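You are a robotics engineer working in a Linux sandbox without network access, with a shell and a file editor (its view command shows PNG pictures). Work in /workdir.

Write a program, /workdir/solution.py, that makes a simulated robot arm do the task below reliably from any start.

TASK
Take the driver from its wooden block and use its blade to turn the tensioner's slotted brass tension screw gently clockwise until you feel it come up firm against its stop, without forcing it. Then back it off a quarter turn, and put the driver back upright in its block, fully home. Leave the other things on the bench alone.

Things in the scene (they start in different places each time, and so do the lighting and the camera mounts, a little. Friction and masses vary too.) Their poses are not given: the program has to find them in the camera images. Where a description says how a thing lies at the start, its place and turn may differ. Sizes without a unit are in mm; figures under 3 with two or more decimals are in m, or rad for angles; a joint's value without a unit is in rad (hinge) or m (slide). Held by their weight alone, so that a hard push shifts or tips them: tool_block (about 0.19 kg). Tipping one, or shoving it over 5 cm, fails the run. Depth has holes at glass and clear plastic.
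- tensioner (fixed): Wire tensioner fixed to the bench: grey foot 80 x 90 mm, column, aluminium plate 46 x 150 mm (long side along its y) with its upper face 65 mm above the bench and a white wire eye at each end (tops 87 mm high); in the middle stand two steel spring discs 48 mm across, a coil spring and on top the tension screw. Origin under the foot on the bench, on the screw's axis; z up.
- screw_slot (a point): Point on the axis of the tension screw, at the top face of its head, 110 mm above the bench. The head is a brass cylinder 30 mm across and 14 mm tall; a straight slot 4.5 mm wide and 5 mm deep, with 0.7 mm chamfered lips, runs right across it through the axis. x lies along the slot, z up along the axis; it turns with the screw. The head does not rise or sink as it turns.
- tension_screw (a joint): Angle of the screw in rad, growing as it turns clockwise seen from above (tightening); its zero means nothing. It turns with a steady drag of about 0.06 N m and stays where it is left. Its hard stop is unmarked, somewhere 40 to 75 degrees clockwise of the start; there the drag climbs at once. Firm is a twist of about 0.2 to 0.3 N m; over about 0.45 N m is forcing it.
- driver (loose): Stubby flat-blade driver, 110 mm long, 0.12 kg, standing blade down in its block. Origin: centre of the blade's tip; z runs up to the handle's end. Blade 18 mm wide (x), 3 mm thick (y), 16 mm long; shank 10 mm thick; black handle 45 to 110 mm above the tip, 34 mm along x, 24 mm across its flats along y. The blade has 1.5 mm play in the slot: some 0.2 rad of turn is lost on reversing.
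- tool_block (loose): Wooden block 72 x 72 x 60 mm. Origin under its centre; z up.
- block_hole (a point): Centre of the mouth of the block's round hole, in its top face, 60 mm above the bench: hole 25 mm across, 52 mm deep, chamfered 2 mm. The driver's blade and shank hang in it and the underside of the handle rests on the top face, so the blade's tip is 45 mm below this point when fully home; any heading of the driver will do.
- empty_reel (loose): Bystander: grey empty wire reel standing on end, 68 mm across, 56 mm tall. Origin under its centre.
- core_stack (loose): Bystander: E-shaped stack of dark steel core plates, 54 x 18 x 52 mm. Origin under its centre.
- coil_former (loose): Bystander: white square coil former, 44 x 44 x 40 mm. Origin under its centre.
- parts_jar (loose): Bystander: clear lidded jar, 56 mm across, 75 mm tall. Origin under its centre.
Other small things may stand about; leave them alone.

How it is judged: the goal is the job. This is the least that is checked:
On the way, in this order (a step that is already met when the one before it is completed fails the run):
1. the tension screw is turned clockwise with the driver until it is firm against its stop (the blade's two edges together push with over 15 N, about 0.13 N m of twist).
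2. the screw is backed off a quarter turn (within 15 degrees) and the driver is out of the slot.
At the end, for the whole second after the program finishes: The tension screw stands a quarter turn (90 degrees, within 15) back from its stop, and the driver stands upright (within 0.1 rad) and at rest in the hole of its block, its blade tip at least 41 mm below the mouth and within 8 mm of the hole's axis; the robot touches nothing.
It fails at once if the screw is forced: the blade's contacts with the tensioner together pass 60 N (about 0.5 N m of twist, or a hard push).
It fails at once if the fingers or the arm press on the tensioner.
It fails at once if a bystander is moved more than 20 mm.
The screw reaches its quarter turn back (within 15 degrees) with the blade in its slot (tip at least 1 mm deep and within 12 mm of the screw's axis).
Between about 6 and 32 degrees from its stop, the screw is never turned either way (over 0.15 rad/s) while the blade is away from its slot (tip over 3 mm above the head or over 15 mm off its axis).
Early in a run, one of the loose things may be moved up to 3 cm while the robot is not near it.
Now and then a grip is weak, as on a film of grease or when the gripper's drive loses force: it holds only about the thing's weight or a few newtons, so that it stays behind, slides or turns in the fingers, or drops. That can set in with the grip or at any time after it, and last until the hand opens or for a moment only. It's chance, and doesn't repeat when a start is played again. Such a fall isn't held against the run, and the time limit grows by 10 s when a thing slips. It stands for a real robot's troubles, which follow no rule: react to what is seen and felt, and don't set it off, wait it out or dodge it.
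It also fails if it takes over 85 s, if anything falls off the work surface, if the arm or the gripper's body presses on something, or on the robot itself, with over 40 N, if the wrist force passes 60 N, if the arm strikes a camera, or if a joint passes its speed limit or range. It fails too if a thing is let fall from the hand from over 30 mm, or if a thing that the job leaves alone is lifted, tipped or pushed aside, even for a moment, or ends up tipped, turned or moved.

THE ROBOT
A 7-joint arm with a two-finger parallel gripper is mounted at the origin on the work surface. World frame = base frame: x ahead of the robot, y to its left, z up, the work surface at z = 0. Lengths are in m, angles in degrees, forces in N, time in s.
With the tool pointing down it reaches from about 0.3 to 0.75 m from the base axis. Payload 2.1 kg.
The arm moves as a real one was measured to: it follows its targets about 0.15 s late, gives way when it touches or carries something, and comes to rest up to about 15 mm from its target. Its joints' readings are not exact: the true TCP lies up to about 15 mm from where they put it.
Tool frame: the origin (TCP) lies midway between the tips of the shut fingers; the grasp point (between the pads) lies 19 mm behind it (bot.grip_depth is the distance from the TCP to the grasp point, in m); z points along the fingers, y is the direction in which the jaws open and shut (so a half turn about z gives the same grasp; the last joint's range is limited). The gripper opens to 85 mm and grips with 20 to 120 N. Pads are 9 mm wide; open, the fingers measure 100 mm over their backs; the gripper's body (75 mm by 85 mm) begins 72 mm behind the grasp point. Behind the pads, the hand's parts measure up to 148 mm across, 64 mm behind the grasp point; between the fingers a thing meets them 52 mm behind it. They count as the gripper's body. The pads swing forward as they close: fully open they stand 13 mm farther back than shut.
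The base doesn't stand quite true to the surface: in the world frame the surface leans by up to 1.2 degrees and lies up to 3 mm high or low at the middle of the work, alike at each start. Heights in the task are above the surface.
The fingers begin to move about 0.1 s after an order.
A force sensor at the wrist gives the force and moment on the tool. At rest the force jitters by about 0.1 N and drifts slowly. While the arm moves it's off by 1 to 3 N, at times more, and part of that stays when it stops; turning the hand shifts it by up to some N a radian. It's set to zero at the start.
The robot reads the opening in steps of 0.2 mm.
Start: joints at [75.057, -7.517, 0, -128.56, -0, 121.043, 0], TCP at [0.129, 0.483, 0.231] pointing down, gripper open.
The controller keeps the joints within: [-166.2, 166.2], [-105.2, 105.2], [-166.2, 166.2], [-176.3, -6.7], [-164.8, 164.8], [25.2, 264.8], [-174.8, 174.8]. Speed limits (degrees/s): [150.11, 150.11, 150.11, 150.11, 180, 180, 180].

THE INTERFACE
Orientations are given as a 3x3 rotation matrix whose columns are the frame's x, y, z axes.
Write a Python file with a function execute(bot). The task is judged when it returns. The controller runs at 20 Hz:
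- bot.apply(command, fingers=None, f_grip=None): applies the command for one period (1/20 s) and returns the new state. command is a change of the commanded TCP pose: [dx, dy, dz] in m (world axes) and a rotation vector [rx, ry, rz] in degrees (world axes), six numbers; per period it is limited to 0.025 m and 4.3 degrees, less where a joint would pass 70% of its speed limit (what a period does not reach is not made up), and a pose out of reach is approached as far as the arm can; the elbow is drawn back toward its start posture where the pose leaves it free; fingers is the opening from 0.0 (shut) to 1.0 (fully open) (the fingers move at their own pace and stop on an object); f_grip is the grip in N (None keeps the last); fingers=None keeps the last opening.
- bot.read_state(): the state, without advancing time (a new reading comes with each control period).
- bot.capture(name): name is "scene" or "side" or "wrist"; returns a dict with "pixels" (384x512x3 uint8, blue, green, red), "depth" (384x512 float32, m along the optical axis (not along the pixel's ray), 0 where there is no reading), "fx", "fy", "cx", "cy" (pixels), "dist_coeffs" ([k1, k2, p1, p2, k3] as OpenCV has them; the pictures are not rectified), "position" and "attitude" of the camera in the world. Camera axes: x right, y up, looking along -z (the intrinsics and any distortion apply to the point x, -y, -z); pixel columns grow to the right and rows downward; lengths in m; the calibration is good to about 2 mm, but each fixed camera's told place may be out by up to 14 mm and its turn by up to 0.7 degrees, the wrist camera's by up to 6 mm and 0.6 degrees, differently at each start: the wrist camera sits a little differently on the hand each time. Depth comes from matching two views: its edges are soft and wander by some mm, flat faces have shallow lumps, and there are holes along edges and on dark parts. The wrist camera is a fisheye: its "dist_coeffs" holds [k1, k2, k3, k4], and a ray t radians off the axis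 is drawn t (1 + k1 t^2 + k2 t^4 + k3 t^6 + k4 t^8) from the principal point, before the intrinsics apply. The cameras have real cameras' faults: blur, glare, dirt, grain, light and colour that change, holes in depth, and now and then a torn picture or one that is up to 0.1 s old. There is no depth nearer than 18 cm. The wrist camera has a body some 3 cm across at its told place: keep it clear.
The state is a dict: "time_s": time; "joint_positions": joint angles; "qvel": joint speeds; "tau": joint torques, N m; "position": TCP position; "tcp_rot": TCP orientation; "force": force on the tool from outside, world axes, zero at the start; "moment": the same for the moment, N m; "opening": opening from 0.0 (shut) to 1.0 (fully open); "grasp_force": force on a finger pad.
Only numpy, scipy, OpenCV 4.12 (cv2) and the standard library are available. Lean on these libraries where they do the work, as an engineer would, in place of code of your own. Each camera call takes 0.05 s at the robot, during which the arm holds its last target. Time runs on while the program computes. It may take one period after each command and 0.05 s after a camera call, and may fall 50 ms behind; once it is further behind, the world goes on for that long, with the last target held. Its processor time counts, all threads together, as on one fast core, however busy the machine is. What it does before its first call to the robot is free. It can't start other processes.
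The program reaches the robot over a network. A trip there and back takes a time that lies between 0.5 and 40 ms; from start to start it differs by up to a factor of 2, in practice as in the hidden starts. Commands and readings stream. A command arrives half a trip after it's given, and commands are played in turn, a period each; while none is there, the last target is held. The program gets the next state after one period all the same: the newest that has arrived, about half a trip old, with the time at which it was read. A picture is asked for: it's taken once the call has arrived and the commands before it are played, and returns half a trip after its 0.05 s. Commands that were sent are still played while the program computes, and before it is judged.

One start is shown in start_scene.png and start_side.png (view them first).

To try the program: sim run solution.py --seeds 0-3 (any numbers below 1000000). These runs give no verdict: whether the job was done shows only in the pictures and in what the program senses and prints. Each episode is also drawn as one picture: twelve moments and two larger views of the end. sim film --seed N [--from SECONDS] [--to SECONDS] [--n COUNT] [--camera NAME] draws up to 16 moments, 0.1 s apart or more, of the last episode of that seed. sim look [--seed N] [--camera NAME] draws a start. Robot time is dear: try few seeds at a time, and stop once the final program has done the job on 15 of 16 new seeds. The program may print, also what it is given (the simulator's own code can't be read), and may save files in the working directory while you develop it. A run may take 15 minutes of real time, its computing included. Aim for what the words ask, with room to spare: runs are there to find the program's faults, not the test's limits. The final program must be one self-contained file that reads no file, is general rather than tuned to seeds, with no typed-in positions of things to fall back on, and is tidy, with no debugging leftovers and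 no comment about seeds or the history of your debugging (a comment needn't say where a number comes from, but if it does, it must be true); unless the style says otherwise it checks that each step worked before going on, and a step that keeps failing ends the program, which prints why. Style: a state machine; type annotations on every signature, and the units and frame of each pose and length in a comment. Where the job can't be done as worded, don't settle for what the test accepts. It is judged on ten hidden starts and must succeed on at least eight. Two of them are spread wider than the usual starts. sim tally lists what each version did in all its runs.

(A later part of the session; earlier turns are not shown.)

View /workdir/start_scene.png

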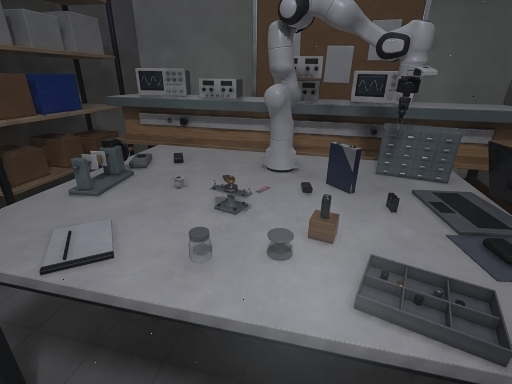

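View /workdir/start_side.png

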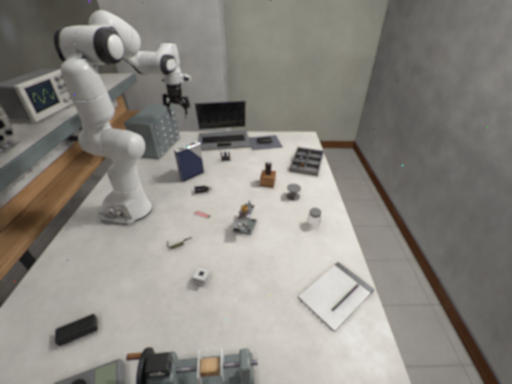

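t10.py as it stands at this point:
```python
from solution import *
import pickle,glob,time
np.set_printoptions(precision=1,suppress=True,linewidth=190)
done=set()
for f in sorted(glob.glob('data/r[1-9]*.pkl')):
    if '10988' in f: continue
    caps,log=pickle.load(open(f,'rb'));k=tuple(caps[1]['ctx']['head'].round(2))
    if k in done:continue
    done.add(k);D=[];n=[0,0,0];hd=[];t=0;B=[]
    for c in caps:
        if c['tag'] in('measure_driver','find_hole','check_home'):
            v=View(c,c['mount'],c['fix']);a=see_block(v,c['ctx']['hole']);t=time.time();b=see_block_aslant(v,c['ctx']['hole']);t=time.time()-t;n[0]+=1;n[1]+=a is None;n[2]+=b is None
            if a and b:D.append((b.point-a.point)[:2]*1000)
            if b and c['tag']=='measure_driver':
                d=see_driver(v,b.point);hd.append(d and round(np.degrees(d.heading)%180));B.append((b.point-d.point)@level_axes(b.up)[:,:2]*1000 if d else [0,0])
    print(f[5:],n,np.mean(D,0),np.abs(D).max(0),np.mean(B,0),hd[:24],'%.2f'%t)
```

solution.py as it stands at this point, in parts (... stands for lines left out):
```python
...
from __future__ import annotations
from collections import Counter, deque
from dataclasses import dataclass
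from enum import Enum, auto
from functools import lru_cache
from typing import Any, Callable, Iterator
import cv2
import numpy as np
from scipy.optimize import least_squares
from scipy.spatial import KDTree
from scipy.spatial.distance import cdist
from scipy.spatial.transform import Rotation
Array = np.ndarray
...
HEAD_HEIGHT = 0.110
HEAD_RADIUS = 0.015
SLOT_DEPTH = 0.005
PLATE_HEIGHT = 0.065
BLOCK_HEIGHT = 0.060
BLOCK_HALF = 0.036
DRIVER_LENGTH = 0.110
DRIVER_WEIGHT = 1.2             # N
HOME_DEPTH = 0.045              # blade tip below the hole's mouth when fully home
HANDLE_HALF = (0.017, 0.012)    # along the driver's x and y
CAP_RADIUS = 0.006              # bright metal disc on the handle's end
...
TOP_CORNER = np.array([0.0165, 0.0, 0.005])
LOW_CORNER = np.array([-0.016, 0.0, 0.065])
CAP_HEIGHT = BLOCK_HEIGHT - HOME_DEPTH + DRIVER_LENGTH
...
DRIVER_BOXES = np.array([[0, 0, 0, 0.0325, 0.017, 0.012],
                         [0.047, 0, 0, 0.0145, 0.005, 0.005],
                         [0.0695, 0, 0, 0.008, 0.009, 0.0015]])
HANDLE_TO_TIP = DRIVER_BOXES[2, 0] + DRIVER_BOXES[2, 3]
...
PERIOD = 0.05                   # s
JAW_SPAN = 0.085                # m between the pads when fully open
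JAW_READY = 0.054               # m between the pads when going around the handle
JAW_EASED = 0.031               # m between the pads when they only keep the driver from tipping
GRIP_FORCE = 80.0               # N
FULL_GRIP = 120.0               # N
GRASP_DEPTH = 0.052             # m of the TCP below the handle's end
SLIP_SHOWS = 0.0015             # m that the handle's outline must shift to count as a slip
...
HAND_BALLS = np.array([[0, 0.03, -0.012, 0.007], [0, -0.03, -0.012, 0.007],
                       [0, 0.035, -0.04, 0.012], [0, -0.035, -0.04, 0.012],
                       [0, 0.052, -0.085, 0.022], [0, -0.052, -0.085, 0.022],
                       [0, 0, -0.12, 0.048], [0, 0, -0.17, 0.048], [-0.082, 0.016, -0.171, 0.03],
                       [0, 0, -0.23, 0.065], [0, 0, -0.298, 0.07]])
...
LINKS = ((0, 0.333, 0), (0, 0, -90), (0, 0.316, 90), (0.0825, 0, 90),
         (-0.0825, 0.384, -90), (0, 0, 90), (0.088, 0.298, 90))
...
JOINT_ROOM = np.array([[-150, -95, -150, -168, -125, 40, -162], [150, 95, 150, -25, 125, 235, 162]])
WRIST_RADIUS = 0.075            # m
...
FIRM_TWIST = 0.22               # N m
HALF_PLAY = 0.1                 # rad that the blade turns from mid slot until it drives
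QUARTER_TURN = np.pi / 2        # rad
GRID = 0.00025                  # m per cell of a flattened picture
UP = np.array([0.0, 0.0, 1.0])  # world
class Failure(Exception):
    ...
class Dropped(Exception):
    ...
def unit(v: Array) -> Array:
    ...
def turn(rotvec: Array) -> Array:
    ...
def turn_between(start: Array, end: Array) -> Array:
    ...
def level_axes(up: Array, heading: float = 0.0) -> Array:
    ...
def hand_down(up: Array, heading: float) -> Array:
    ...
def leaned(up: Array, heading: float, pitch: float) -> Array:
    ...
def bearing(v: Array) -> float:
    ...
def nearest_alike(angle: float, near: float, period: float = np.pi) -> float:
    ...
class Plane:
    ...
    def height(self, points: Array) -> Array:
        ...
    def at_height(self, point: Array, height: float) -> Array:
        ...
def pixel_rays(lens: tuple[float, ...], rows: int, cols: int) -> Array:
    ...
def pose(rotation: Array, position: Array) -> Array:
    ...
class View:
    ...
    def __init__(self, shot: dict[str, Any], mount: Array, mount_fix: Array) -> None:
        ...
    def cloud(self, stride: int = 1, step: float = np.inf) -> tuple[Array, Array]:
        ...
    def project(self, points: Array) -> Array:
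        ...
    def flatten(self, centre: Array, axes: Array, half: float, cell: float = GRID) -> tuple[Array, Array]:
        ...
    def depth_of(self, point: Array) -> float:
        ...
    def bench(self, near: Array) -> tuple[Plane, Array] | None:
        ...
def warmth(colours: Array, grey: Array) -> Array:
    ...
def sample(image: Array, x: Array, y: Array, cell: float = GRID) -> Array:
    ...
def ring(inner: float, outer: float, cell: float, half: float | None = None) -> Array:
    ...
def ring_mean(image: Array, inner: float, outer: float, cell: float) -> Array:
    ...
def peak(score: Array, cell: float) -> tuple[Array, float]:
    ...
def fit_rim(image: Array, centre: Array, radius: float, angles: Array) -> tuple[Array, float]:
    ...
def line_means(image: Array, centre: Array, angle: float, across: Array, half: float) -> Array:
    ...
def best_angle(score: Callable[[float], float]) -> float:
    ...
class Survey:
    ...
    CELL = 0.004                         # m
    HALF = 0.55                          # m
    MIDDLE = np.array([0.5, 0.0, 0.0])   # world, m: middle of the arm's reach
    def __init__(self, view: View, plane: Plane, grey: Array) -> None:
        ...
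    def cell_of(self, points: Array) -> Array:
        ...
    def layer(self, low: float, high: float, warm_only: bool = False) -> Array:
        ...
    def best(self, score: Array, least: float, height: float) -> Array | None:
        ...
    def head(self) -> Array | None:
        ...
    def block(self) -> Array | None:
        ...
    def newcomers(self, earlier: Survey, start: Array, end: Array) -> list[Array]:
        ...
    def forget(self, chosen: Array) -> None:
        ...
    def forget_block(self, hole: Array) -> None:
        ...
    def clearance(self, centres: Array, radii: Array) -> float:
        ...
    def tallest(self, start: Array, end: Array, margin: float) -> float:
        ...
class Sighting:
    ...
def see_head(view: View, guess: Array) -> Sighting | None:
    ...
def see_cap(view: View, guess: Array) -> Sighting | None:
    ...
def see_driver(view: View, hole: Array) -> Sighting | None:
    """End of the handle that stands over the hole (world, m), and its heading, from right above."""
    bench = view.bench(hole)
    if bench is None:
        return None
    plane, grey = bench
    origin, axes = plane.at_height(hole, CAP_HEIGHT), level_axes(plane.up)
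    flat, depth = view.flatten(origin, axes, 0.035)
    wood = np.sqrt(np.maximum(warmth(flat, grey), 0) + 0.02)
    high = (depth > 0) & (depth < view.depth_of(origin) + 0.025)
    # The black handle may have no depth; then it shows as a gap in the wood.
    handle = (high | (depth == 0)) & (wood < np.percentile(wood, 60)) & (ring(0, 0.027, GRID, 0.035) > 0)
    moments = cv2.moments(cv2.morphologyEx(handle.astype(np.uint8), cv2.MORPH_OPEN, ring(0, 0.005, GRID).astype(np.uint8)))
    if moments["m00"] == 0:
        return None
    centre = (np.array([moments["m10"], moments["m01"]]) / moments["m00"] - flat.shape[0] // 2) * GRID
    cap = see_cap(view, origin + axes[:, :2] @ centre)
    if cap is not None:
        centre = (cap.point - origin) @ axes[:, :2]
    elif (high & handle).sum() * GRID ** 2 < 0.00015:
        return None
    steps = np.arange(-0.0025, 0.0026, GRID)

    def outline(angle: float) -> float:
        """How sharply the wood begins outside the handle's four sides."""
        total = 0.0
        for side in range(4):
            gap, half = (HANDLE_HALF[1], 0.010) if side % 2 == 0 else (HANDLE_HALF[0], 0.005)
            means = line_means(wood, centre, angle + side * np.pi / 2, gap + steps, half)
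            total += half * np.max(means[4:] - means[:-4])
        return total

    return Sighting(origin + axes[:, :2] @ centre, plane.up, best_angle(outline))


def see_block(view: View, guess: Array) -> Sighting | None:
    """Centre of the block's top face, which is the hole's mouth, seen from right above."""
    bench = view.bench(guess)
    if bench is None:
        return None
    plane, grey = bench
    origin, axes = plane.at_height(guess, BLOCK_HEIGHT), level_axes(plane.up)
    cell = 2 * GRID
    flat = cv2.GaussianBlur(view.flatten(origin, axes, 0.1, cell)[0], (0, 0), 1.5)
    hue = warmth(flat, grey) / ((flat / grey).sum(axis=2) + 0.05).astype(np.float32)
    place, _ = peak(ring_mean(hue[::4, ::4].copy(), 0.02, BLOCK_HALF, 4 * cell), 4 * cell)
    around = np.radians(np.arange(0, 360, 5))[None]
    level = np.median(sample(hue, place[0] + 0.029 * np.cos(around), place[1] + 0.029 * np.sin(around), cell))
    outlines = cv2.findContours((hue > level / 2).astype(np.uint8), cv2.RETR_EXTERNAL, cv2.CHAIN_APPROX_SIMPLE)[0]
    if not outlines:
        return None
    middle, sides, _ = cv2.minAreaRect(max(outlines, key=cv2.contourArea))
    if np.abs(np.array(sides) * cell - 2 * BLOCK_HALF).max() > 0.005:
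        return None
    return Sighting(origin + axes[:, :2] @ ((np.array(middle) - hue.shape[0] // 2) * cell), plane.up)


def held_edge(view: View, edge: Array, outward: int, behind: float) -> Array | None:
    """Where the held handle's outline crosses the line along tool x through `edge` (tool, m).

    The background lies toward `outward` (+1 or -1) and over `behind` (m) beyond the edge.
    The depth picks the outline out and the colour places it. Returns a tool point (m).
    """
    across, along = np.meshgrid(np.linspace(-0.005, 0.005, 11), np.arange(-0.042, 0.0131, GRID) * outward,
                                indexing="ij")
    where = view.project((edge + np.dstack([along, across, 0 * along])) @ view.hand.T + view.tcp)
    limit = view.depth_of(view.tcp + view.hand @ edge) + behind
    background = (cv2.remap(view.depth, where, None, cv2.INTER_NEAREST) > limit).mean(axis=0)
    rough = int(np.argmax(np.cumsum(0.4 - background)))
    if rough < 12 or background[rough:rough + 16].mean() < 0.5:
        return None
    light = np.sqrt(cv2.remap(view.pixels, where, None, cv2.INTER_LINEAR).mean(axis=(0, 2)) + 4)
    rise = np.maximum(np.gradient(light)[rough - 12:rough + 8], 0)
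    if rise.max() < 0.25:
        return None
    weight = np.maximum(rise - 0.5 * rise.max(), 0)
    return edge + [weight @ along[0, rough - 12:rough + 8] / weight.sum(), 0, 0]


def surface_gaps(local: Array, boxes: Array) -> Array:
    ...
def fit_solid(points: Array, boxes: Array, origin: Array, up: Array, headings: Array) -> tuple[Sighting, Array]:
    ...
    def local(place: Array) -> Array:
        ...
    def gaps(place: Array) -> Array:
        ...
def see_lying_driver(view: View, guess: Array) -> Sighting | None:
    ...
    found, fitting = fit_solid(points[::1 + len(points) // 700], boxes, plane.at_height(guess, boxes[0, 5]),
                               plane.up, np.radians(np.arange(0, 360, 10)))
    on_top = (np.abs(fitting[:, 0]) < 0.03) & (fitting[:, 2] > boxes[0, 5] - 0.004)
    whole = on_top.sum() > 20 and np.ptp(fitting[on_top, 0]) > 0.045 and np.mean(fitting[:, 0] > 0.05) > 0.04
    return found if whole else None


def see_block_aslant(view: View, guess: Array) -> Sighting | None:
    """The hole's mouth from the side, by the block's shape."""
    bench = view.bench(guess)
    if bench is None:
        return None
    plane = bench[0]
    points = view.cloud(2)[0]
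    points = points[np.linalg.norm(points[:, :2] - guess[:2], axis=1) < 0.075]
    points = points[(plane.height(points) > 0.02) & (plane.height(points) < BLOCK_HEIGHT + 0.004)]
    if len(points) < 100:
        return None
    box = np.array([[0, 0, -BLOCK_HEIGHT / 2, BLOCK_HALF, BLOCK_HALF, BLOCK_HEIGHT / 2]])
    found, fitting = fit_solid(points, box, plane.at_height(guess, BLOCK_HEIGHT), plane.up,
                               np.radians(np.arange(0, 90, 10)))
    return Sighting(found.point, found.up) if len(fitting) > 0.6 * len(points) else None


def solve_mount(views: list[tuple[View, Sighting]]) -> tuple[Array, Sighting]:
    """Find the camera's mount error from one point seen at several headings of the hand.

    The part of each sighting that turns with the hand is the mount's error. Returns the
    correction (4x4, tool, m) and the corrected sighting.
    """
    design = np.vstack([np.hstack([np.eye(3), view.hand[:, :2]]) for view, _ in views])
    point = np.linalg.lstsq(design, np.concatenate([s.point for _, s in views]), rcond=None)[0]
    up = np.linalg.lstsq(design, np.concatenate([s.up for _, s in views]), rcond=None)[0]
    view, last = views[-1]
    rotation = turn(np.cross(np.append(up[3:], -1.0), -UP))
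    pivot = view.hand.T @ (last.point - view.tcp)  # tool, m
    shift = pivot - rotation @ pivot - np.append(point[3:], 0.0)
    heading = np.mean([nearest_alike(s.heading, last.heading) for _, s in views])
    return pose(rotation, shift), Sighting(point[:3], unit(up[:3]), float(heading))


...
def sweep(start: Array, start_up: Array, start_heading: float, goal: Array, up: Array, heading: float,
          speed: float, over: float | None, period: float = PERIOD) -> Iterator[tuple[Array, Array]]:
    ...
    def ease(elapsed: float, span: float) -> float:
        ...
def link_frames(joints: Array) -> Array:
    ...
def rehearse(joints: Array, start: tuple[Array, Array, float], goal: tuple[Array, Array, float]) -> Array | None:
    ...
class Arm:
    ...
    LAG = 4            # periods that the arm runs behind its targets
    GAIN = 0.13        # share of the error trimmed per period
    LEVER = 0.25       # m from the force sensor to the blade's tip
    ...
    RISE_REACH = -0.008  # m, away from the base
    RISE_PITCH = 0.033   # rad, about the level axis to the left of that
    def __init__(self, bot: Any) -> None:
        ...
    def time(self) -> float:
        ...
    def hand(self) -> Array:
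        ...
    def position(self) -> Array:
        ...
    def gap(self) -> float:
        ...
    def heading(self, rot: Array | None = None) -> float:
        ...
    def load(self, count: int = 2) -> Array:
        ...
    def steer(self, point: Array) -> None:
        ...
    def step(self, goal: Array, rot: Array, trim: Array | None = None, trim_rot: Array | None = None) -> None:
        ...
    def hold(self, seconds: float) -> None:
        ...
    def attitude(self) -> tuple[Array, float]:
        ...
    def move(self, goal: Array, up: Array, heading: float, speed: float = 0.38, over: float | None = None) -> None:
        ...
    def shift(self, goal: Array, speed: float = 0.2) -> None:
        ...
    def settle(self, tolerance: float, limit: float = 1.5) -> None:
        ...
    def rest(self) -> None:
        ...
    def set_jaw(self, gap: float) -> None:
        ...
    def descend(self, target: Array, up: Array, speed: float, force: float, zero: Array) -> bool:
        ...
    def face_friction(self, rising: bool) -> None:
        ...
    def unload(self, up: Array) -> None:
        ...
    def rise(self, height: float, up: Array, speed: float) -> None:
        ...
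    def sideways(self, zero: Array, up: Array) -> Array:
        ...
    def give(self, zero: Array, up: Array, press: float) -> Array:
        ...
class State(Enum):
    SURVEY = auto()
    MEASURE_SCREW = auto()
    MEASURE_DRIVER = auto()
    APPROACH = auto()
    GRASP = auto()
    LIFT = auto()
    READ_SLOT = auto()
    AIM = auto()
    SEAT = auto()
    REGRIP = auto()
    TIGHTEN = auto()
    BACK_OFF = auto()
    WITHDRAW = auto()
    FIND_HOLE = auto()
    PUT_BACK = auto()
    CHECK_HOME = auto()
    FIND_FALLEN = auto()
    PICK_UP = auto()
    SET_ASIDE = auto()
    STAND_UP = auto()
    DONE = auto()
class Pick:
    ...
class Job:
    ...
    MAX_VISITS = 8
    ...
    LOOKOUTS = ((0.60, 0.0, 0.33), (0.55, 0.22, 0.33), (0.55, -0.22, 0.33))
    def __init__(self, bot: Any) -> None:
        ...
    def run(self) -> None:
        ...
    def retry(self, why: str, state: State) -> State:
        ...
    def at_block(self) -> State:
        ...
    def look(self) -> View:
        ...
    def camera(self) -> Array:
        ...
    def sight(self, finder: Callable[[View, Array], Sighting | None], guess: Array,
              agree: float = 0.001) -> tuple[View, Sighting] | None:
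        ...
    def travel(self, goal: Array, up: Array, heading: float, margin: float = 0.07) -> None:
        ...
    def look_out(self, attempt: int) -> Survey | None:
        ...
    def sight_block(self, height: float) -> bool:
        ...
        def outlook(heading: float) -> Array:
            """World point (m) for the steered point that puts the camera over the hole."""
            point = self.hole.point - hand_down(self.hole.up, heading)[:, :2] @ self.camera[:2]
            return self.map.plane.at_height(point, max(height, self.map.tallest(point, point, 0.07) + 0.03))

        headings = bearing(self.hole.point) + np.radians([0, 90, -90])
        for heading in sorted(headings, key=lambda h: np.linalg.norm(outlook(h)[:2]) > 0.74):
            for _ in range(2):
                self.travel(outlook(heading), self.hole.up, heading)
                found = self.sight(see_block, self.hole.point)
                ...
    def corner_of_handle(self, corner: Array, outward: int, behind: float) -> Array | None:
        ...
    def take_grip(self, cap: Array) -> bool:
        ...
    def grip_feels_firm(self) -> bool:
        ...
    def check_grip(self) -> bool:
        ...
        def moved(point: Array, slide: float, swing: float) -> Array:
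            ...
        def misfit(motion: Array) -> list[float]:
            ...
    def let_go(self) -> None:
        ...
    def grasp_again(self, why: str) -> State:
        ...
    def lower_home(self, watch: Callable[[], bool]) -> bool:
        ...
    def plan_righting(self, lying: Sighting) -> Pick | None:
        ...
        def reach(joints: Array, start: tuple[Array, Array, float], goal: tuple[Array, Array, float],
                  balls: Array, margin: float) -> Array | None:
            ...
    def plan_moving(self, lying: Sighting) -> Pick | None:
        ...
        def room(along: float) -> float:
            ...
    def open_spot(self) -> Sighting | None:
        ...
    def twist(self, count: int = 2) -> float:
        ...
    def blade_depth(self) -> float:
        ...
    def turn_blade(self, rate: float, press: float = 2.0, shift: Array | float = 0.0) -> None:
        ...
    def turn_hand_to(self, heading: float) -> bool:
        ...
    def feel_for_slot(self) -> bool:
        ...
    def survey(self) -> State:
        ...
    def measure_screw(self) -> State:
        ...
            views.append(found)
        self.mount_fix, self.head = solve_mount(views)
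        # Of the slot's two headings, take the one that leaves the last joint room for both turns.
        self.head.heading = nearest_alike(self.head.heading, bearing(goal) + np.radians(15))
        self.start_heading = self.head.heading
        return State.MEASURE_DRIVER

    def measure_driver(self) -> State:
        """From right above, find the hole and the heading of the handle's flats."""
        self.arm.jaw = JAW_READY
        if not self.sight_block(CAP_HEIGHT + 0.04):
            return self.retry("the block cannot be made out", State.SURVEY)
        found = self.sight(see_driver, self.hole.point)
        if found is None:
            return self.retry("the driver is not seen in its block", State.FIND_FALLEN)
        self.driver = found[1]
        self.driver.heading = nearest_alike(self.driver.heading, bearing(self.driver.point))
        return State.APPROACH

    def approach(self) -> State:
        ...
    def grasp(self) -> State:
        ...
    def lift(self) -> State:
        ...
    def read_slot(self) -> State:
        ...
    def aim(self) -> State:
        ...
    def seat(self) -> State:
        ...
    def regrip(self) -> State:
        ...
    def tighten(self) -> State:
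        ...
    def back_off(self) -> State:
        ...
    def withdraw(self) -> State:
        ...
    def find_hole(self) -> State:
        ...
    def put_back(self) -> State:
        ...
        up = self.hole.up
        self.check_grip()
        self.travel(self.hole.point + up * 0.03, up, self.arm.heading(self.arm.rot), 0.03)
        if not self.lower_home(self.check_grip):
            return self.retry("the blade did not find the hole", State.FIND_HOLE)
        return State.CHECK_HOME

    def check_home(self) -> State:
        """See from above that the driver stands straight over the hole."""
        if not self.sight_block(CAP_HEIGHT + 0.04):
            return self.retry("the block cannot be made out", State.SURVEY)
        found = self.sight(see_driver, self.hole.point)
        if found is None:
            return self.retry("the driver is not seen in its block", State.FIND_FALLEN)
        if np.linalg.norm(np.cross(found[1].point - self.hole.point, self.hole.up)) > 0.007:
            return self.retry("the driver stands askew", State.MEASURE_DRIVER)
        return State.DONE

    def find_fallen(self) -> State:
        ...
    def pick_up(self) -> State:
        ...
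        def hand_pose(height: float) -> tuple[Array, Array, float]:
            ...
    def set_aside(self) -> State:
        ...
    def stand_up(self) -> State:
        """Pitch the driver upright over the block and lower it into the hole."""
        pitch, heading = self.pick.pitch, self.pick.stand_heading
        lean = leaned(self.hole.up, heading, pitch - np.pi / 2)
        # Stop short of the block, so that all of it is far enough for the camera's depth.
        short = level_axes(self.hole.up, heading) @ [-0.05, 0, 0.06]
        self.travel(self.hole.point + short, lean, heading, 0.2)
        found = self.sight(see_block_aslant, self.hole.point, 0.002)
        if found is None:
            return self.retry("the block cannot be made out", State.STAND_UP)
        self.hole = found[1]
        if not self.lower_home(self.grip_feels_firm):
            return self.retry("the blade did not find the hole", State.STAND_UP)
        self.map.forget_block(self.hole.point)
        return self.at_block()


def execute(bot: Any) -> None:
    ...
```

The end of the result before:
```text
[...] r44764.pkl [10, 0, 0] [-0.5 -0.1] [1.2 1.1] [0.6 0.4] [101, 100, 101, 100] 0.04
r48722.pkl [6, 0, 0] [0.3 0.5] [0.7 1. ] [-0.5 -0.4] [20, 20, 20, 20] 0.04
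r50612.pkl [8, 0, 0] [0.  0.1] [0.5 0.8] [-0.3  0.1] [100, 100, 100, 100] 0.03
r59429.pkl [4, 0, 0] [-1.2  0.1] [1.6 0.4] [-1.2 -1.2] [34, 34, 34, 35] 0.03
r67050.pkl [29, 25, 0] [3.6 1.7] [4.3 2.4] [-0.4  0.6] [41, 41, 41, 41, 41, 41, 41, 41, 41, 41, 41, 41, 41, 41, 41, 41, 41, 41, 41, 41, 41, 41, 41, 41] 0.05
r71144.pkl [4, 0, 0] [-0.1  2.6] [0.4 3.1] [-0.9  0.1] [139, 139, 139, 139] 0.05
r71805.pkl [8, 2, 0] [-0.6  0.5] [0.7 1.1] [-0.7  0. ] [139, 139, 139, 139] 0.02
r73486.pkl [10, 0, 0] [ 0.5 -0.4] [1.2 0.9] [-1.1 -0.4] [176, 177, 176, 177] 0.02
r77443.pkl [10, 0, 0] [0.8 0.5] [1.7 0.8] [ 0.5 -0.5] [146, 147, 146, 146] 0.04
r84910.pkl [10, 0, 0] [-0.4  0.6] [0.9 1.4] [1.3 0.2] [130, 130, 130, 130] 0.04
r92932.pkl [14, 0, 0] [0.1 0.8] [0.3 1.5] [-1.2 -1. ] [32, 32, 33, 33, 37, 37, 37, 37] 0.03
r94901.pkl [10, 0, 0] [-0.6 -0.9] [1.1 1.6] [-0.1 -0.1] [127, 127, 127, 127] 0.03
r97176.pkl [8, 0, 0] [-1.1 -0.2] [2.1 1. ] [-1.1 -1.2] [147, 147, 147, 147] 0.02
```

```bash
cd /workdir; cat > e7.py <<'E'
exec(open('ed.py').read())
between("def see_block(","def held_edge(","")
between("def see_block_aslant(","def solve_mount(",'''def see_block(view: View, guess: Array) -> Sighting | None:
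    """The hole's mouth, by the block's shape; the guess (world, m) may be some cm out."""
    bench = view.bench(guess)
    if bench is None:
        return None
    plane = bench[0]
    points = view.cloud()[0]
    points = points[np.linalg.norm(points[:, :2] - guess[:2], axis=1) < 0.13]
    heights = plane.height(points)
    for _ in range(3):
        near = np.linalg.norm(points[:, :2] - guess[:2], axis=1) < 0.068
        top = near & (np.abs(heights - BLOCK_HEIGHT) < 0.003)
        if top.sum() < 200:
            return None
        guess = points[top].mean(axis=0)
    points = points[near & (heights > 0.02) & (heights < BLOCK_HEIGHT + 0.004)]
    points = points[::1 + len(points) // 2000]
    box = np.array([[0, 0, -BLOCK_HEIGHT / 2, BLOCK_HALF, BLOCK_HALF, BLOCK_HEIGHT / 2]])
    found, fitting = fit_solid(points, box, plane.at_height(guess, BLOCK_HEIGHT), plane.up,
                               np.radians(np.arange(0, 90, 10)))
    return Sighting(found.point, found.up) if len(fitting) > 0.6 * len(points) else None


''')
rep("self.sight(see_block, self.hole.point)","self.sight(see_block, self.hole.point, 0.0015)")
rep("see_block_aslant","see_block")
rep("cv2.MORPH_OPEN, ring(0, 0.005, GRID).astype(np.uint8)))","cv2.MORPH_OPEN,\n                                           ring(0, 0.005, GRID).astype(np.uint8)))")
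save()
E
cp solution.py prev.py; python3 e7.py; cat > t10.py <<'E'
from solution import *
import prev,pickle,glob,time
np.set_printoptions(precision=1,suppress=True,linewidth=190)
rng=np.random.default_rng(0);done=set()
for f in sorted(glob.glob('data/r[1-9]*.pkl')):
    if '10988' in f or '95736' in f: continue
    caps,log=pickle.load(open(f,'rb'));k=tuple(caps[1]['ctx']['head'].round(2))
    if k in done:continue
    done.add(k);D=[];E=[];n=0
    for c in caps:
        if c['tag'] in('measure_driver','find_hole','check_home','stand_up'):
            v=View(c,c['mount'],c['fix']);g=c['ctx']['hole'];a=rng.uniform(0,7);t=time.time();b=see_block(v,g);t=time.time()-t;o=see_block(v,g+.04*np.array([np.cos(a),np.sin(a),0]));p=prev.see_block_aslant(v,g)
            if b and o: D.append(np.linalg.norm(b.point-o.point)*1000);E.append(np.linalg.norm(b.point-p.point)*1000)
            else:n+=1
    print(f[5:],n,len(D),'%.1f %.1f %.2f'%(max(D),max(E),t),end=' | ')
E
OMP_NUM_THREADS=1 python3 t10.py; python3 - <<'E'
import ast
src=open('/workdir/solution.py').read();T=ast.parse(src)
for n in ast.walk(T):
    if isinstance(n,ast.FunctionDef):
        if n.returns is None or any(a.annotation is None and a.arg!='self' for a in n.args.args):print('unannotated',n.name)
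        if src.count(n.name)<2 and not hasattr(__import__('solution').State,n.name.upper()) and n.name[0]!='_':print('unused',n.name)
for n in T.body:
    if isinstance(n,ast.Assign) and src.count(n.targets[0].id)<2:print('unused',n.targets[0].id)
print([(i+1,len(l)) for i,l in enumerate(src.splitlines()) if len(l)>120],len(src.splitlines()))
E
sed -n 1,100p solution.py; sed -n '/^class State/,/def survey/p' solution.py
```

```text
r11885.pkl 0 10 0.0 0.7 0.06 | r17824.pkl 0 14 0.0 1.1 0.08 | r21763.pkl 0 10 0.3 0.6 0.07 | r22627.pkl 0 6 0.2 0.8 0.06 | r27128.pkl 0 10 0.1 0.8 0.05 | r29972.pkl 0 10 0.7 1.7 0.05 | r38337.pkl 0 12 0.2 2.2 0.05 | r38442.pkl 0 10 0.4 0.9 0.08 | r41756.pkl 0 10 0.1 1.4 0.06 | r44764.pkl 0 10 0.0 1.1 0.08 | r48722.pkl 0 6 0.0 0.4 0.07 | r50612.pkl 0 10 0.2 1.1 0.05 | r59429.pkl 0 4 0.0 0.7 0.07 | r67050.pkl 0 29 0.6 1.3 0.05 | r71144.pkl 0 4 0.0 1.4 0.05 | r71805.pkl 0 8 0.0 0.5 0.06 | r73486.pkl 0 10 0.0 0.7 0.05 | r77443.pkl 0 10 0.2 0.9 0.06 | r84910.pkl 0 10 0.0 0.7 0.09 | r92932.pkl 0 16 0.1 0.7 0.06 | r94901.pkl 0 10 0.0 1.3 0.05 | r97176.pkl 0 8 0.2 0.8 0.05 | unused execute
[] 1530
"""Set a wire tensioner with a stubby driver: up to the stop, then a quarter turn back.

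Units: m, rad, N, N m and s, unless a name or comment says otherwise.
Frames:
  world  the base frame as the joint readings give it. The readings err by an amount that
         depends on the posture, so each thing is measured from the posture it is worked in.
  tool   origin at the TCP, z along the fingers, y across the jaws.
A heading is the angle of an x axis about world z; it shrinks in a clockwise turn.
An unmarked 3-vector named `up` is a unit direction in the world frame; bare lengths, offsets
and tolerances in the code are in m, in the frame of the point they are added to.

The usual course: SURVEY, MEASURE_SCREW, MEASURE_DRIVER, APPROACH, GRASP, LIFT, READ_SLOT, AIM,
SEAT, TIGHTEN, BACK_OFF, WITHDRAW, READ_SLOT, FIND_HOLE, PUT_BACK, CHECK_HOME.
A grip that gives way is taken anew where the driver can stand: GRASP in the block, REGRIP in
the slot. A driver that falls is fetched by FIND_FALLEN, PICK_UP, SET_ASIDE and STAND_UP.
"""
from __future__ import annotations

from collections import Counter, deque
from dataclasses import dataclass
from enum import Enum, auto
from functools import lru_cache
from typing import Any, Callable, Iterator

import cv2
import numpy as np
from scipy.optimize import least_squares
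from scipy.spatial import KDTree
from scipy.spatial.distance import cdist
from scipy.spatial.transform import Rotation

Array = np.ndarray

# Sizes of the things, m. Heights are above the bench.
HEAD_HEIGHT = 0.110
HEAD_RADIUS = 0.015
SLOT_DEPTH = 0.005
PLATE_HEIGHT = 0.065
BLOCK_HEIGHT = 0.060
BLOCK_HALF = 0.036
DRIVER_LENGTH = 0.110
DRIVER_WEIGHT = 1.2             # N
HOME_DEPTH = 0.045              # blade tip below the hole's mouth when fully home
HANDLE_HALF = (0.017, 0.012)    # along the driver's x and y
CAP_RADIUS = 0.006              # bright metal disc on the handle's end
# Corners of the handle that make its outline for the wrist camera: tool axes, from the cap.
TOP_CORNER = np.array([0.0165, 0.0, 0.005])
LOW_CORNER = np.array([-0.016, 0.0, 0.065])
CAP_HEIGHT = BLOCK_HEIGHT - HOME_DEPTH + DRIVER_LENGTH
# Handle, shank and blade of the driver lying on a flat: centre and half sizes, with the
# origin in the middle of the handle, x toward the tip and z up.
DRIVER_BOXES = np.array([[0, 0, 0, 0.0325, 0.017, 0.012],
                         [0.047, 0, 0, 0.0145, 0.005, 0.005],
                         [0.0695, 0, 0, 0.008, 0.009, 0.0015]])
HANDLE_TO_TIP = DRIVER_BOXES[2, 0] + DRIVER_BOXES[2, 3]

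# The hand.
PERIOD = 0.05                   # s
JAW_SPAN = 0.085                # m between the pads when fully open
JAW_READY = 0.054               # m between the pads when going around the handle
JAW_EASED = 0.031               # m between the pads when they only keep the driver from tipping
GRIP_FORCE = 80.0               # N
FULL_GRIP = 120.0               # N
GRASP_DEPTH = 0.052             # m of the TCP below the handle's end
SLIP_SHOWS = 0.0015             # m that the handle's outline must shift to count as a slip
# Balls that cover the open fingers, knuckles, body, camera and wrist: tool x, y, z and radius, m.
HAND_BALLS = np.array([[0, 0.03, -0.012, 0.007], [0, -0.03, -0.012, 0.007],
                       [0, 0.035, -0.04, 0.012], [0, -0.035, -0.04, 0.012],
                       [0, 0.052, -0.085, 0.022], [0, -0.052, -0.085, 0.022],
                       [0, 0, -0.12, 0.048], [0, 0, -0.17, 0.048], [-0.082, 0.016, -0.171, 0.03],
                       [0, 0, -0.23, 0.065], [0, 0, -0.298, 0.07]])

# The arm: modified Denavit-Hartenberg rows (a and d in m, alpha in degrees) out to the TCP.
LINKS = ((0, 0.333, 0), (0, 0, -90), (0, 0.316, 90), (0.0825, 0, 90),
         (-0.0825, 0.384, -90), (0, 0, 90), (0.088, 0.298, 90))
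# Degrees: the joints' ranges less a margin; the fifth is kept from flipping the wrist over.
JOINT_ROOM = np.array([[-150, -95, -150, -168, -125, 40, -162], [150, 95, 150, -25, 125, 235, 162]])
WRIST_RADIUS = 0.075            # m

# The screw.
FIRM_TWIST = 0.22               # N m
HALF_PLAY = 0.1                 # rad that the blade turns from mid slot until it drives
QUARTER_TURN = np.pi / 2        # rad

GRID = 0.00025                  # m per cell of a flattened picture
UP = np.array([0.0, 0.0, 1.0])  # world


class Failure(Exception):
    """The job cannot go on; the message says why."""


class Dropped(Exception):
    """The driver is no longer in the hand."""


# ---------------------------------------------------------------- geometry

def unit(v: Array) -> Array:
    return v / np.linalg.norm(v)
class State(Enum):
    SURVEY = auto()
    MEASURE_SCREW = auto()
    MEASURE_DRIVER = auto()
    APPROACH = auto()
    GRASP = auto()
    LIFT = auto()
    READ_SLOT = auto()
    AIM = auto()
    SEAT = auto()
    REGRIP = auto()
    TIGHTEN = auto()
    BACK_OFF = auto()
    WITHDRAW = auto()
    FIND_HOLE = auto()
    PUT_BACK = auto()
    CHECK_HOME = auto()
    FIND_FALLEN = auto()
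    PICK_UP = auto()
    SET_ASIDE = auto()
    STAND_UP = auto()
    DONE = auto()


@dataclass
class Pick:
    """How the lying driver is to be taken."""
    heading: float                    # rad, of the hand
    pitch: float = 0.0                # rad, of the hand toward the driver's tip
    along: float = 0.0                # m from the middle of the handle toward the tip
    stand_heading: float | None = None  # rad, of the hand over the block; None: only move it


class Job:
    """The state machine: each state is the method of the same name and returns the next."""

    MAX_VISITS = 8
    # World, m: where the TCP goes to look over the arm's reach.
    LOOKOUTS = ((0.60, 0.0, 0.33), (0.55, 0.22, 0.33), (0.55, -0.22, 0.33))

    def __init__(self, bot: Any) -> None:
        self.bot = bot
        self.arm = Arm(bot)
        self.visits: Counter[State] = Counter()
        self.trouble = "no progress"
        shot, state = bot.capture("wrist"), bot.read_state()
        # 4x4, tool, m: the wrist camera's told pose, and the correction found for it.
        self.mount = (np.linalg.inv(pose(state["tcp_rot"], state["position"]))
                      @ pose(shot["attitude"], shot["position"]))
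        self.mount_fix = np.eye(4)
        self.map: Survey                        # what stands on the bench now
        self.first_map: Survey                  # the same before the driver was moved
        self.head: Sighting                     # top of the screw; heading of the slot now
        self.hole: Sighting                     # mouth of the block's hole
        self.driver: Sighting                   # cap of the driver in its block
        self.lying: Sighting                    # handle of the fallen driver, heading to its tip
        self.pick: Pick
        self.block_shift = np.zeros(3)          # world, m: grasping posture less viewing posture
        self.cap = np.zeros(3)                  # tool, m: the cap as it was gripped
        self.corner = np.zeros(3)               # tool, m: the handle's top corner as seen then
        self.grip_gap = 0.0                     # m between the pads on a good grip
        self.slipped = False                    # the present grip has given way
        self.zero = np.zeros(6)                 # world, N and N m: load with the blade free
        self.start_heading: float | None = None  # rad: the slot as it was found
        self.stop_heading: float | None = None  # rad: the slot at the stop, once felt
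        self.screw_set = False

    def run(self) -> None:
        state = State.SURVEY
        while state is not State.DONE:
            self.visits[state] += 1
            if self.visits[state] > self.MAX_VISITS:
                raise Failure(f"{state.name} keeps failing: {self.trouble}")
            try:
                state = getattr(self, state.name.lower())()
            except Dropped:
                self.arm.hold(0.3)
                over_hole = np.linalg.norm((self.arm.position - self.hole.point)[:2]) < 0.02
                self.arm.steer(np.zeros(3))
                self.arm.set_jaw(JAW_READY)
                state = self.retry("the driver has left the hand",
                                   self.at_block() if over_hole else State.FIND_FALLEN)

    def retry(self, why: str, state: State) -> State:
        """Note a step that did not work and name the state that deals with it."""
        self.trouble = why
        print(f"{self.arm.time:.1f} s: {why}; going to {state.name}")
        return state

    def at_block(self) -> State:
        """The state to go on with once the driver stands in its block."""
        return State.CHECK_HOME if self.screw_set else State.MEASURE_DRIVER

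    # ---- looking and moving

    def look(self) -> View:
        return View(self.bot.capture("wrist"), self.mount, self.mount_fix)

    @property
    def camera(self) -> Array:
        """Position of the wrist camera, tool, m."""
        return (self.mount_fix @ self.mount)[:3, 3]

    def sight(self, finder: Callable[[View, Array], Sighting | None], guess: Array,
              agree: float = 0.001) -> tuple[View, Sighting] | None:
        """Look until two pictures agree, within `agree` (m), about a thing near a world point (m)."""
        self.arm.rest()
        earlier: list[Sighting] = []
        for _ in range(5):
            view = self.look()
            seen = finder(view, guess)
            if seen is None:
                continue
            for other in earlier:
                heading = nearest_alike(other.heading, seen.heading)
                if np.linalg.norm(other.point - seen.point) < agree and abs(heading - seen.heading) < 0.05:
                    return view, Sighting((other.point + seen.point) / 2, unit(other.up + seen.up),
                                          (heading + seen.heading) / 2)
            earlier.append(seen)
        return None

    def travel(self, goal: Array, up: Array, heading: float, margin: float = 0.07) -> None:
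        """Take the steered point to a world point (m), above all within a margin (m) of the way."""
        block = BLOCK_HEIGHT if self.arm.holding else CAP_HEIGHT - 0.015
        clear = max(self.map.tallest(self.arm.goal, goal, margin), block) + 0.035
        self.arm.move(goal, up, heading, over=self.map.plane.at_height(goal, clear)[2])

    def look_out(self, attempt: int) -> Survey | None:
        """Map the bench from high up, from another place at each attempt."""
        lookout = np.array(self.LOOKOUTS[(attempt - 1) % len(self.LOOKOUTS)])
        self.arm.move(lookout, UP, bearing(lookout), speed=0.45, over=lookout[2])
        self.arm.rest()
        view = self.look()
        bench = view.bench(lookout)
        return None if bench is None else Survey(view, *bench)

    def sight_block(self, height: float) -> bool:
        """Find the hole from right above, the steered point at least at a height (m)."""

        def outlook(heading: float) -> Array:
            """World point (m) for the steered point that puts the camera over the hole."""
            point = self.hole.point - hand_down(self.hole.up, heading)[:, :2] @ self.camera[:2]
            return self.map.plane.at_height(point, max(height, self.map.tallest(point, point, 0.07) + 0.03))

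        headings = bearing(self.hole.point) + np.radians([0, 90, -90])
        for heading in sorted(headings, key=lambda h: np.linalg.norm(outlook(h)[:2]) > 0.74):
            for _ in range(2):
                self.travel(outlook(heading), self.hole.up, heading)
                found = self.sight(see_block, self.hole.point, 0.0015)
                if found is None:
                    break
                view, self.hole = found
                if np.linalg.norm(np.cross(view.origin - self.hole.point, self.hole.up)) < 0.02:
                    return True
        return False

    # ---- the grip

    def corner_of_handle(self, corner: Array, outward: int, behind: float) -> Array | None:
        """The middle one of up to three sightings of a corner (tool, m); see `held_edge`."""
        seen = []
        for _ in range(3):
            found = held_edge(self.look(), corner, outward, behind)
            if found is not None and abs(found[0] - corner[0]) < SLIP_SHOWS:
                return found
            seen += [] if found is None else [found]
        return np.median(seen, axis=0) if len(seen) > 1 else None

    def take_grip(self, cap: Array) -> bool:
        """Close on the handle, whose cap is at a world point (m), and note how it sits."""
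        arm = self.arm
        arm.set_jaw(0.0)
        self.cap = arm.hand.T @ (cap - arm.state["position"]) * [1, 0, 1]
        self.corner = self.cap + TOP_CORNER
        seen = self.corner_of_handle(self.corner, 1, 0.09)
        if seen is not None and abs(seen[0] - self.corner[0]) < 0.012:
            self.cap, self.corner = seen - TOP_CORNER, seen
        self.grip_gap, self.slipped = arm.gap, False
        arm.steer(self.cap + UP * DRIVER_LENGTH)
        return abs(arm.gap - 2 * HANDLE_HALF[1]) < 0.004 and self.grip_feels_firm()

    def grip_feels_firm(self) -> bool:
        return not self.arm.weakened and abs(self.arm.gap - self.grip_gap) < 0.0012

    def check_grip(self) -> bool:
        """Whether the grip has held so far. If the driver has moved in it, steer its new tip."""
        self.slipped |= not self.grip_feels_firm()
        top = self.corner_of_handle(self.corner, 1, 0.09)
        if top is None or not (self.slipped or abs(top[0] - self.corner[0]) > SLIP_SHOWS):
            return not self.slipped
        self.slipped = True
        sights = [(self.corner, top)]

        def moved(point: Array, slide: float, swing: float) -> Array:
            """A point of the driver (tool, m) after it slid (m) and swung (rad) between the pads."""
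            pads = -UP * self.bot.grip_depth
            return pads + turn(np.array([0, swing, 0])) @ (point + UP * slide - pads)

        def misfit(motion: Array) -> list[float]:
            """Distances (mm) of the corners from their lines of sight, and a pull toward no swing."""
            return [1000 * np.cross(moved(corner, *motion) - self.camera, unit(seen - self.camera))[1]
                    for corner, seen in sights] + [10 * motion[1]]

        motion = least_squares(misfit, np.zeros(2), x_scale=[0.01, 0.1]).x
        low = self.corner_of_handle(moved(self.cap + LOW_CORNER, *motion), -1, 0.022)
        if low is not None:
            sights.append((self.cap + LOW_CORNER, low))
            motion = least_squares(misfit, motion, x_scale=[0.01, 0.1]).x
        self.arm.hold(PERIOD)
        self.arm.steer(moved(self.cap + UP * DRIVER_LENGTH, *motion))
        return False

    def let_go(self) -> None:
        """Open the hand on the driver in its block and rise clear of it."""
        arm, up = self.arm, self.hole.up
        arm.steer(np.zeros(3))
        arm.set_jaw(JAW_READY)
        arm.unload(up)
        arm.shift(Plane(self.hole.point, up).at_height(arm.goal, CAP_HEIGHT - BLOCK_HEIGHT + 0.025), 0.15)

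    def grasp_again(self, why: str) -> State:
        """Ease the fingers off the driver in its block and go back to the gripping place."""
        arm, up = self.arm, self.driver.up
        arm.steer(np.zeros(3))
        arm.set_jaw(JAW_EASED)
        arm.descend(self.driver.point - up * GRASP_DEPTH, up, 0.04, 6.0, arm.load(4))
        return self.retry(why, State.GRASP)

    def lower_home(self, watch: Callable[[], bool]) -> bool:
        """Lower the blade into the hole, feeling around for it, and let go once the handle rests.

        `watch` checks the grip and keeps the steered point on the blade's tip.
        """
        arm, up = self.arm, self.hole.up
        axes = level_axes(up, arm.heading(arm.rot))[:, :2]
        for offset in ((0, 0), (5, 0), (-5, 0), (0, 4), (0, -4), (10, 0), (-10, 0)):  # mm, level tool axes
            mouth = self.hole.point + axes @ offset / 1000
            arm.shift(mouth + up * 0.018)
            arm.settle(0.002, 0.8)
            watch()
            zero = arm.load(4)
            if not (arm.descend(mouth - up * 0.008, up, 0.025, 4.0, zero)
                    or arm.descend(mouth - up * (HOME_DEPTH - 0.006), up, 0.05, 5.0, zero)):
                arm.descend(mouth - up * (HOME_DEPTH + 0.007), up, 0.018, 3.0, zero)
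            watch()
            if (self.hole.point - arm.position) @ up > HOME_DEPTH - 0.02:
                self.let_go()
                return True
            arm.unload(up)
        return False

    # ---- the fallen driver

    def plan_righting(self, lying: Sighting) -> Pick | None:
        """A pick from which the driver can be stood up: the hand pitches a right angle in all."""
        hole = self.hole

        def reach(joints: Array, start: tuple[Array, Array, float], goal: tuple[Array, Array, float],
                  balls: Array, margin: float) -> Array | None:
            """Joint angles (rad) after a move, if hand and wrist end a margin (m) clear of all."""
            if self.map.clearance(goal[0] + balls[:, :3] @ hand_down(*goal[1:]).T, balls[:, 3]) < margin:
                return None
            joints = rehearse(joints, start, goal)
            if joints is None:
                return None
            wrist = link_frames(joints)[[4], :3, 3]
            room = min(self.map.clearance(wrist, np.array([WRIST_RADIUS])), wrist[0, 2] - WRIST_RADIUS)
            return joints if room > margin else None

        now = (self.arm.goal, *self.arm.attitude)
        back = nearest_alike(lying.heading + np.pi, bearing(lying.point), 2 * np.pi)
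        upright = (hole.point + hole.up * 0.1, hole.up, bearing(hole.point))
        for margin in (0.015, 0.003):  # m
            for pitch in np.radians([45, 55, 35, 25, 15]):
                pick = (lying.point, leaned(lying.up, back, pitch), back)
                picking = reach(np.radians(self.arm.state["joint_positions"]), now, pick, HAND_BALLS, margin)
                if picking is None:
                    continue
                headings = bearing(hole.point) + np.radians([60, -60, 90, -90, 120, -120, 30, -30])
                for heading in sorted(headings, key=lambda h: abs(h - back) + abs(h - bearing(hole.point))):
                    place = (hole.point + hole.up * (HANDLE_TO_TIP - HOME_DEPTH),
                             leaned(hole.up, heading, pitch - np.pi / 2), heading)
                    placing = reach(picking, pick, place, HAND_BALLS[4:], 0.015)
                    if placing is not None and rehearse(placing, place, upright) is not None:
                        return Pick(back, pitch, stand_heading=heading)
        return None

    def plan_moving(self, lying: Sighting) -> Pick | None:
        """The straight-down pick with the most room, for a driver that lies hemmed in."""
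        axis = level_axes(lying.up, lying.heading)[:, 0]
        heading = nearest_alike(lying.heading, bearing(lying.point))
        balls = HAND_BALLS[:, :3] @ hand_down(lying.up, heading).T

        def room(along: float) -> float:
            return min(self.map.clearance(lying.point + axis * along + balls, HAND_BALLS[:, 3]), 0.015)

        along = max((0.0, 0.009, -0.009, 0.018, -0.018), key=room)  # m
        return Pick(heading, along=along) if room(along) > 0.002 else None

    def open_spot(self) -> Sighting | None:
        """The nearest pose on bare bench from which the driver can be stood up."""
        lying = self.lying
        spots = [self.map.plane.at_height(level_axes(UP, side)[:, 0] * reach, self.map.plane.height(lying.point))
                 for reach in (0.44, 0.5, 0.56, 0.62) for side in np.arange(-0.7, 0.71, 0.1)]  # world, m
        bare = [spot for spot in spots if self.map.tallest(spot, spot, 0.09) == 0.0]
        for spot in sorted(bare, key=lambda p: np.linalg.norm(p - lying.point))[:6]:
            crosswise = nearest_alike(bearing(spot) + np.pi / 2, lying.heading)
            laid = Sighting(spot, lying.up, crosswise)
            if self.plan_righting(laid) is not None:
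                return laid
        return None

    # ---- the blade in the slot

    def twist(self, count: int = 2) -> float:
        """Twist (N m) that the blade puts on the screw, positive clockwise."""
        return float(-(self.arm.load(count) - self.zero)[3:] @ self.arm.hand[:, 2])

    def blade_depth(self) -> float:
        """Depth (m) of the blade's tip below the top of the head."""
        return float((self.head.point - self.arm.position) @ self.head.up)

    def turn_blade(self, rate: float, press: float = 2.0, shift: Array | float = 0.0) -> None:
        """One period of turning (rad/s), pressing (N) and yielding, plus a shift (world, m)."""
        arm, up = self.arm, self.head.up
        give = arm.give(self.zero, up, press)
        if self.blade_depth() > SLOT_DEPTH + 0.003:
            give -= up * min(give @ up, 0.0)
        arm.step(arm.goal + give + shift, hand_down(up, arm.heading(arm.rot) + rate * PERIOD))

    def turn_hand_to(self, heading: float) -> bool:
        """Turn the blade in the slot until the hand has a heading; False on a jam or weak grip."""
        arm = self.arm
        way, rate = np.sign(heading - arm.heading()), 0.0
        for _ in range(140):
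            left = (heading - arm.heading()) * way
            if left < np.radians(0.7):
                return True
            if not self.grip_feels_firm() or -way * self.twist() > FIRM_TWIST:
                break
            rate = min(rate + 0.15, np.radians(55), 2.2 * left + np.radians(3))
            self.turn_blade(way * rate)
        return False

    def feel_for_slot(self) -> bool:
        """Slide the blade to and fro across the head, rocking it, until it drops in."""
        arm = self.arm
        side = level_axes(self.head.up, self.head.heading)[:, 1]
        clock = 0.0
        for reach in (0.002, -0.002, 0.004, -0.004, 0.001):  # m
            for _ in range(36):
                if self.blade_depth() > 0.003:
                    return True
                if ((arm.position - self.head.point) @ side / reach > 1
                        or -np.sign(reach) * arm.sideways(self.zero, self.head.up) @ side > 3.5):
                    break
                self.turn_blade(0.55 * np.cos(7 * clock), 5.0, side * np.sign(reach) * 0.0006)
                clock += PERIOD
        return False

    # ---- states

    def survey(self) -> State:
```

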